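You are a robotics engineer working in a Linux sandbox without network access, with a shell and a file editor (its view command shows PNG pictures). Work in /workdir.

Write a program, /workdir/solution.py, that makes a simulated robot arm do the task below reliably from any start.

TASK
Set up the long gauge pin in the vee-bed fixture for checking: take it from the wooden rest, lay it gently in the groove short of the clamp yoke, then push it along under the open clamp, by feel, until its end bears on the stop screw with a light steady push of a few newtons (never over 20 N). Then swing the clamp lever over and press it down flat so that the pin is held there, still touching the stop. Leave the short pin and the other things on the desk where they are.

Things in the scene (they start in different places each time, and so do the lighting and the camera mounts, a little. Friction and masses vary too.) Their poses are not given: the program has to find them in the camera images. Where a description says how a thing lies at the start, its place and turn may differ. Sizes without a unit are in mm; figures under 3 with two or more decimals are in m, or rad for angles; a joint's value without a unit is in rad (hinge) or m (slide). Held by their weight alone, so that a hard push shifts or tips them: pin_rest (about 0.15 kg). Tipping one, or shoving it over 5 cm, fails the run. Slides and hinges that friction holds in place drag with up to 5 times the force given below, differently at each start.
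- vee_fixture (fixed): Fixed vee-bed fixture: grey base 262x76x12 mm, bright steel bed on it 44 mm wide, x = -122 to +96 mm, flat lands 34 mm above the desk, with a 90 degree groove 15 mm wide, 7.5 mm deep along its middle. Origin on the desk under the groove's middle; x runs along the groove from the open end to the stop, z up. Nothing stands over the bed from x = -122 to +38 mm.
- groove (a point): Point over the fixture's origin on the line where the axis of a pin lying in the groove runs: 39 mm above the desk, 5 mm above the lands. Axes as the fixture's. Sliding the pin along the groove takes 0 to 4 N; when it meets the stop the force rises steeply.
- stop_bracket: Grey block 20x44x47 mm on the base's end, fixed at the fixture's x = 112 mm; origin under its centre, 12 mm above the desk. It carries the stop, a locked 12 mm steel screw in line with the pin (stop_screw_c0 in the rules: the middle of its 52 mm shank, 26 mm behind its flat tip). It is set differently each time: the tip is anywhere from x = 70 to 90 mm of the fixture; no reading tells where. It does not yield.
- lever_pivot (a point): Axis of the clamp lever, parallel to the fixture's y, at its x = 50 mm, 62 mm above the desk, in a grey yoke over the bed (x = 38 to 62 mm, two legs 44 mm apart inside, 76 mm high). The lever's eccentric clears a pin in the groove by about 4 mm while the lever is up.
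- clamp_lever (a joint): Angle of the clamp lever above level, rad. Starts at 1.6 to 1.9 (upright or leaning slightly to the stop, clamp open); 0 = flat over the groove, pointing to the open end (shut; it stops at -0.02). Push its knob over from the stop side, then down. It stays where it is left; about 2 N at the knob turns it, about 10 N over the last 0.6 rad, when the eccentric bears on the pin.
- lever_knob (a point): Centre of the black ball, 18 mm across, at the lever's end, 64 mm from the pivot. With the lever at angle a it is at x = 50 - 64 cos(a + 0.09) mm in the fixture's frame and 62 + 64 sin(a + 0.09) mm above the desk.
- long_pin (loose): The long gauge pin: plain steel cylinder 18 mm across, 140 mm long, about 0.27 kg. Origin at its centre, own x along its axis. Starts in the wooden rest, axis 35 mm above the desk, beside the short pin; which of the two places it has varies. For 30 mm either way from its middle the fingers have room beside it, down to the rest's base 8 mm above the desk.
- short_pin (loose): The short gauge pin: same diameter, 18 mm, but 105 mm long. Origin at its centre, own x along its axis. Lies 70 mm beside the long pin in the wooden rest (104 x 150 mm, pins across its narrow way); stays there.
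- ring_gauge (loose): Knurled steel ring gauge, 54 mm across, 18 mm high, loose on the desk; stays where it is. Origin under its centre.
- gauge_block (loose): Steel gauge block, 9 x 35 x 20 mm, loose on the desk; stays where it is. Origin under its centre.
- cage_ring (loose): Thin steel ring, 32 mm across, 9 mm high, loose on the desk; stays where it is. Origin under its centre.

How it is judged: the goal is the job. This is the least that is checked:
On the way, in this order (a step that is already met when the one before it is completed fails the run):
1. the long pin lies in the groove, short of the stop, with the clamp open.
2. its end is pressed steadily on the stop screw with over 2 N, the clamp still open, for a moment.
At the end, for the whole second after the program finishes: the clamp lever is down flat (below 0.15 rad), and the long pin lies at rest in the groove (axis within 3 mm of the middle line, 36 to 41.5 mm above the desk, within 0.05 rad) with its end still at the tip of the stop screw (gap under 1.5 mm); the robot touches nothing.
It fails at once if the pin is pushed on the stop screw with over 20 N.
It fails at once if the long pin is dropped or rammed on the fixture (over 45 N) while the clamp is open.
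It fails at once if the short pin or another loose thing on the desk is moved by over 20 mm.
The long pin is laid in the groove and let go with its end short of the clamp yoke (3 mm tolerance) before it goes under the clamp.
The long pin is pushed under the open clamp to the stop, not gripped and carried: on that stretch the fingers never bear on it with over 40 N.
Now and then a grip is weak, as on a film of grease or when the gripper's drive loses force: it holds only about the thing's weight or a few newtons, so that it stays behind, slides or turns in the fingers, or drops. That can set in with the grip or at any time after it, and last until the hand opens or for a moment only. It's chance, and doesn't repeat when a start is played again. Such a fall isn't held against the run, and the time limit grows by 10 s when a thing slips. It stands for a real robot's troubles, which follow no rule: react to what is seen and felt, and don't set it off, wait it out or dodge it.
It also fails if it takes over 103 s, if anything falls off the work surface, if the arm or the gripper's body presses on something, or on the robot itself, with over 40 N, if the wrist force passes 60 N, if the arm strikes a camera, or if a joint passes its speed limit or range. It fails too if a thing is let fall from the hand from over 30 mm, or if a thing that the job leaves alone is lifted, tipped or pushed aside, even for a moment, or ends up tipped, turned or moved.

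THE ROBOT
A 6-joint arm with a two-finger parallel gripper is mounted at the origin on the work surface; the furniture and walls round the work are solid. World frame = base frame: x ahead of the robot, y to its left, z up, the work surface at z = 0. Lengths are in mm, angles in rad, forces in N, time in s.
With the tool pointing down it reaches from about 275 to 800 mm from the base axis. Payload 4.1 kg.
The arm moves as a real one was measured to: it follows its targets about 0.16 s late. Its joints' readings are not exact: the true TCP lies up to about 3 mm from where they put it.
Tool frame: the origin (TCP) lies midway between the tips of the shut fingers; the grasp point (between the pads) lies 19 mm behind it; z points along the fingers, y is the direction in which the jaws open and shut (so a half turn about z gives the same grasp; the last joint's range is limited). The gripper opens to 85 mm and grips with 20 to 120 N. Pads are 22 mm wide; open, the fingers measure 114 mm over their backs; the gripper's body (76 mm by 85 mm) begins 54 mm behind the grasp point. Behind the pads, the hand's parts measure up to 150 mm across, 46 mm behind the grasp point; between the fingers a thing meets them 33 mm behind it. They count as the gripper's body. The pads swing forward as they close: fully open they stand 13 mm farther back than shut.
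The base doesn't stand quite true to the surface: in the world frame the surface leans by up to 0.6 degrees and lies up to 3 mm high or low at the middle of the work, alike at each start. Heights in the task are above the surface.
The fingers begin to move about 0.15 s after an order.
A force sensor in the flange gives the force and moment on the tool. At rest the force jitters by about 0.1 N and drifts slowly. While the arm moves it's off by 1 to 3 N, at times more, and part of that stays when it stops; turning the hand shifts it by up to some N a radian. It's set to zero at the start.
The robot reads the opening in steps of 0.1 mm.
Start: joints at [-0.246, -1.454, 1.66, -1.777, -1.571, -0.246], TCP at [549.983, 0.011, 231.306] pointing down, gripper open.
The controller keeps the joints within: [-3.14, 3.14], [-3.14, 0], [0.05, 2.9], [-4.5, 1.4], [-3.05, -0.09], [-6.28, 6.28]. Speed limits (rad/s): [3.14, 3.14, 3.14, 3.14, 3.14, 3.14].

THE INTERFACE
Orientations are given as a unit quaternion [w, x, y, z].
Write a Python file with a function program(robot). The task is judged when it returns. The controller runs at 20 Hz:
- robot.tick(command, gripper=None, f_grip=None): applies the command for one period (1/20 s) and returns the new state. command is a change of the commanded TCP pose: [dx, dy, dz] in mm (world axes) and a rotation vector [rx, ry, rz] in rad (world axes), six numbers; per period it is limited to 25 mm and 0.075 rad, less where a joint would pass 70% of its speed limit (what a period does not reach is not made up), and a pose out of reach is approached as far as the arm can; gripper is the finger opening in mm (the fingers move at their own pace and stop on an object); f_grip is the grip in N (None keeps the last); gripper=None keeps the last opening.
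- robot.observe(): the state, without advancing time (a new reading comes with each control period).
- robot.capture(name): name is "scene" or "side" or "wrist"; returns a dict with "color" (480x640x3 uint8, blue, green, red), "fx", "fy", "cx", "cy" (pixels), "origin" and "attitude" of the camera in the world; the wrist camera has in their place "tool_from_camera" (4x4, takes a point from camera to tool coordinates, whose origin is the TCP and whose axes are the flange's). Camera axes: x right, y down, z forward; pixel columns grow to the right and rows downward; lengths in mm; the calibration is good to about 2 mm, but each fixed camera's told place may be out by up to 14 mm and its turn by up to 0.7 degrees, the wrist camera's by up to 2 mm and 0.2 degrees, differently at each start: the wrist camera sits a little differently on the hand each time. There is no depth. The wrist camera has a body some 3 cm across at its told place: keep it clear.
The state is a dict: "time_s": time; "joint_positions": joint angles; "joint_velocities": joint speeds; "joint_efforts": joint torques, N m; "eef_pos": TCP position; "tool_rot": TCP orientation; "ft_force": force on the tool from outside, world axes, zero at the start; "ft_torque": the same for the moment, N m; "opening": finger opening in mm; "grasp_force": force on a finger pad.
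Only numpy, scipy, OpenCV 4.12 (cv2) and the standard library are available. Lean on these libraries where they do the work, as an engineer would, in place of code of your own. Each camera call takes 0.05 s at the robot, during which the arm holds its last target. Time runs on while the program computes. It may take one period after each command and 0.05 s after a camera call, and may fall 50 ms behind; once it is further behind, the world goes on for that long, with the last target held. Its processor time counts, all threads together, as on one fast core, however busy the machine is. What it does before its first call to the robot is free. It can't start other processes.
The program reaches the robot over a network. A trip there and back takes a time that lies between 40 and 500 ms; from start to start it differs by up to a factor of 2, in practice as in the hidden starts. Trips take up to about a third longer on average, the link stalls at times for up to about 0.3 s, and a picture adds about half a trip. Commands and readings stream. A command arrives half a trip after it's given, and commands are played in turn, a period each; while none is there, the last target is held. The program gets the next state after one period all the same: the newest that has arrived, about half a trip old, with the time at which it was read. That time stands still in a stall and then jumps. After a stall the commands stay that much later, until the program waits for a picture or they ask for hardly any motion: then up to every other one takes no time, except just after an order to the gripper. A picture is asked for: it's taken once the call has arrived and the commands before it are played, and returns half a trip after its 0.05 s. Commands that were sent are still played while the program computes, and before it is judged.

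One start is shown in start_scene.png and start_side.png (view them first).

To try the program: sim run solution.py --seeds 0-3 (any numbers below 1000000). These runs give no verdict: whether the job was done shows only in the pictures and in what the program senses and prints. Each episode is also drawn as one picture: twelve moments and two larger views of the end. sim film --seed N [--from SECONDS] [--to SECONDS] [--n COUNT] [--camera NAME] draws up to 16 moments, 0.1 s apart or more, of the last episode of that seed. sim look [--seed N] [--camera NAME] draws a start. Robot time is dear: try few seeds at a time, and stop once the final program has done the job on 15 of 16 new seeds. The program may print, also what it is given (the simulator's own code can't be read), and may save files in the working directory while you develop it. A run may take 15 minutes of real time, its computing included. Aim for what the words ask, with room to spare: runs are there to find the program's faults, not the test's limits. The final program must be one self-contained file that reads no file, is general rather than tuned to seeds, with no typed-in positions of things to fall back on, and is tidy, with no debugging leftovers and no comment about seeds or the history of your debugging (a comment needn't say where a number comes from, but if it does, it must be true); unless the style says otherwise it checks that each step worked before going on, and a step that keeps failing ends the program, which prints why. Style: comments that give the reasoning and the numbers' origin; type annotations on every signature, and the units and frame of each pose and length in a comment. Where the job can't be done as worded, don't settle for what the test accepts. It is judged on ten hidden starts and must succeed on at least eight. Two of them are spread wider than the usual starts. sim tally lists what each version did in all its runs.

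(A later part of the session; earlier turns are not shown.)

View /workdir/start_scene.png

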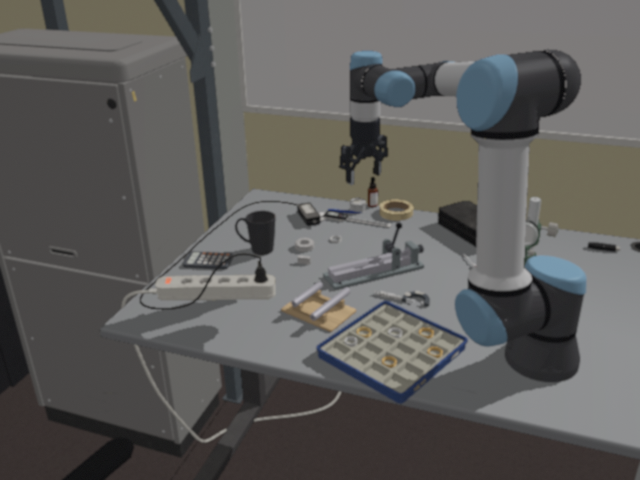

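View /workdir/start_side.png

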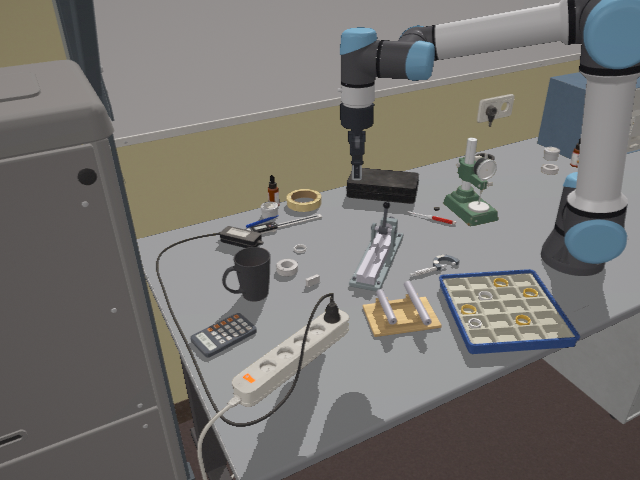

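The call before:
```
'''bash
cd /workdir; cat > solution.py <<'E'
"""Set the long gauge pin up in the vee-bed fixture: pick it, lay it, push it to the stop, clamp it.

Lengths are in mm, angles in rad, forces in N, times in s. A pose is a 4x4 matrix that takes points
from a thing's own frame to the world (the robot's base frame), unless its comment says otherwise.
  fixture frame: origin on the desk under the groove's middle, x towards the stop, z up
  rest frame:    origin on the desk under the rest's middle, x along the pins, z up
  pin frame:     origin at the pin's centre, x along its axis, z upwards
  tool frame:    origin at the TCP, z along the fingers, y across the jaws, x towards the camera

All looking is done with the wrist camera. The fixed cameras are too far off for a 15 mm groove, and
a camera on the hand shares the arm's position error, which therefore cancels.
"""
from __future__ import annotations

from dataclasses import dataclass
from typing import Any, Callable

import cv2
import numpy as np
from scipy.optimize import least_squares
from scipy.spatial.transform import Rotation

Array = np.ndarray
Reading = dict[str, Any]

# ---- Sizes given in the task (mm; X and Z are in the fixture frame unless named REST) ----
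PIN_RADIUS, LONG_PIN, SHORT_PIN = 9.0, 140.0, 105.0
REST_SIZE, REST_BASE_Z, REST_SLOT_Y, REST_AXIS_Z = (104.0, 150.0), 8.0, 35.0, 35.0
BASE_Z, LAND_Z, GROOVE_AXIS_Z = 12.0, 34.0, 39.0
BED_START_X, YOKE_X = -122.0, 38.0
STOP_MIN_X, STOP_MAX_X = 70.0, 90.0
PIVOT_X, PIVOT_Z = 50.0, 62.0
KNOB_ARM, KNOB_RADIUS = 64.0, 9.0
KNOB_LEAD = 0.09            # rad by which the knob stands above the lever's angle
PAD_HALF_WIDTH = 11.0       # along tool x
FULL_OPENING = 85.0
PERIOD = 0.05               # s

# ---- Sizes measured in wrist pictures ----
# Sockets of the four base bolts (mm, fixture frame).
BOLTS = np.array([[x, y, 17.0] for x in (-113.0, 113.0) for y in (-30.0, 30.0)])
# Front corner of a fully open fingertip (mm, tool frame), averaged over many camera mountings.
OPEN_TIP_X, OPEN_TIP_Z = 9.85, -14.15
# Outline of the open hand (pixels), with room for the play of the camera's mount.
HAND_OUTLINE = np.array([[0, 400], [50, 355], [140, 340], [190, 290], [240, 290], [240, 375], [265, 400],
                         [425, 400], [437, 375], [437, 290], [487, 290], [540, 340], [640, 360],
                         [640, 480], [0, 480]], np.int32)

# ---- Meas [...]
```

```text
seed 2: ran (55.43 s, 0.62 s of it while the program computed)
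  peaks (forces smoothed over 0.04 s; joint_speed as a share of its limit): {'wrist_N': 7.83, 'joint_speed': 0.36}
  printed:
      8.3 s  fixture at [455.5 -96.2   4.4] mm, heading -1.837 rad (support 118)
     13.2 s  long pin at [495.2 142.1  39.3] mm (outline 84%, lead 1.06)
     17.3 s  lifted: opening 16.3 mm, grip 35 N, weight 4.1 N
     24.0 s  let go of the pin; it touched -0.4 mm from the planned height
     44.0 s  the pin bears on the stop at x = 88.2 mm with 3.9 N (sliding took 1.1 N)
     52.1 s  lever pressed to 0.00 rad with up to 7 N
     54.1 s  the lever is down at 0.07 rad; the pin's end is seen -1.0 mm behind where it was felt
     54.1 s  done
    data/r4555_962_1021.pkl
seed 3: ran (49.46 s, 0.85 s of it while the program computed)
  peaks (forces smoothed over 0.04 s; joint_speed as a share of its limit): {'wrist_N': 8.43, 'joint_speed': 0.37}
  printed:
      7.8 s  fixture at [472.6 -84.3   4.7] mm, heading -1.523 rad (support 91)
     12.8 s  long pin at [536.9 167.8  39.8] mm (outline 91%, lead 1.12)
     16.7 s  lifted: opening 16.3 mm, grip 35 N, weight 3.4 N
     23.1 s  let go of the pin; it touched -0.4 mm from the planned height
     38.0 s  the pin bears on the stop at x = 78.6 mm with 4.1 N (sliding took 1.2 N)
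     46.1 s  lever pressed to 0.00 rad with up to 8 N
     48.0 s  the lever is down at 0.06 rad; the pin's end is seen -1.8 mm behind where it was felt
     48.0 s  done
    data/r4726_842_904.pkl
seed 4: ran (54.76 s, 0.45 s of it while the program computed)
  peaks (forces smoothed over 0.04 s; joint_speed as a share of its limit): {'wrist_N': 8.07, 'joint_speed': 0.38}
  printed:
      8.3 s  fixture at [598.7 -94.5   5.1] mm, heading -1.847 rad (support 104)
     14.5 s  long pin at [480.  318.1  40.5] mm (outline 83%, lead 0.98)
     18.4 s  lifted: opening 16.3 mm, grip 36 N, weight 3.9 N
     26.3 s  let go of the pin; it touched -0.4 mm from the planned height
     43.4 s  the pin bears on the stop at x = 79.6 mm with 4.6 N (sliding took 0.7 N)
     51.5 s  lever pressed to 0.00 rad with up to 9 N
     53.4 s  the lever is down at 0.07 rad; the pin's end is seen -1.2 mm behind where it was felt
     53.4 s  done
    data/r5987_945_1015.pkl
seed 5: ran (48.72 s, 0.6 s of it while the program computed)
  peaks (forces smoothed over 0.04 s; joint_speed as a share of its limit): {'wrist_N': 7.22, 'joint_speed': 0.41}
  printed:
      8.0 s  fixture at [604.3 -24.4   4.6] mm, heading -1.716 rad (support 115)
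     12.8 s  long pin at [441.1 187.7  37.8] mm (outline 87%, lead 0.95)
     16.7 s  lifted: opening 16.3 mm, grip 35 N, weight 4.2 N
     23.7 s  let go of the pin; it touched -1.0 mm from the planned height
     37.2 s  the pin bears on the stop at x = 72.7 mm with 4.6 N (sliding took 1.2 N)
     45.5 s  lever pressed to 0.00 rad with up to 7 N
     47.3 s  the lever is down at 0.01 rad; the pin's end is seen -1.3 mm behind where it was felt
     47.3 s  done
    data/r6043_244_895.pkl
seed 2 drawn, picture: /workdir/pics/film_8_2.png
seed 3 drawn, picture: /workdir/pics/film_8_3.png
seed 4 drawn, picture: /workdir/pics/film_8_4.png
seed 5 drawn, picture: /workdir/pics/film_8_5.png
4 run
```

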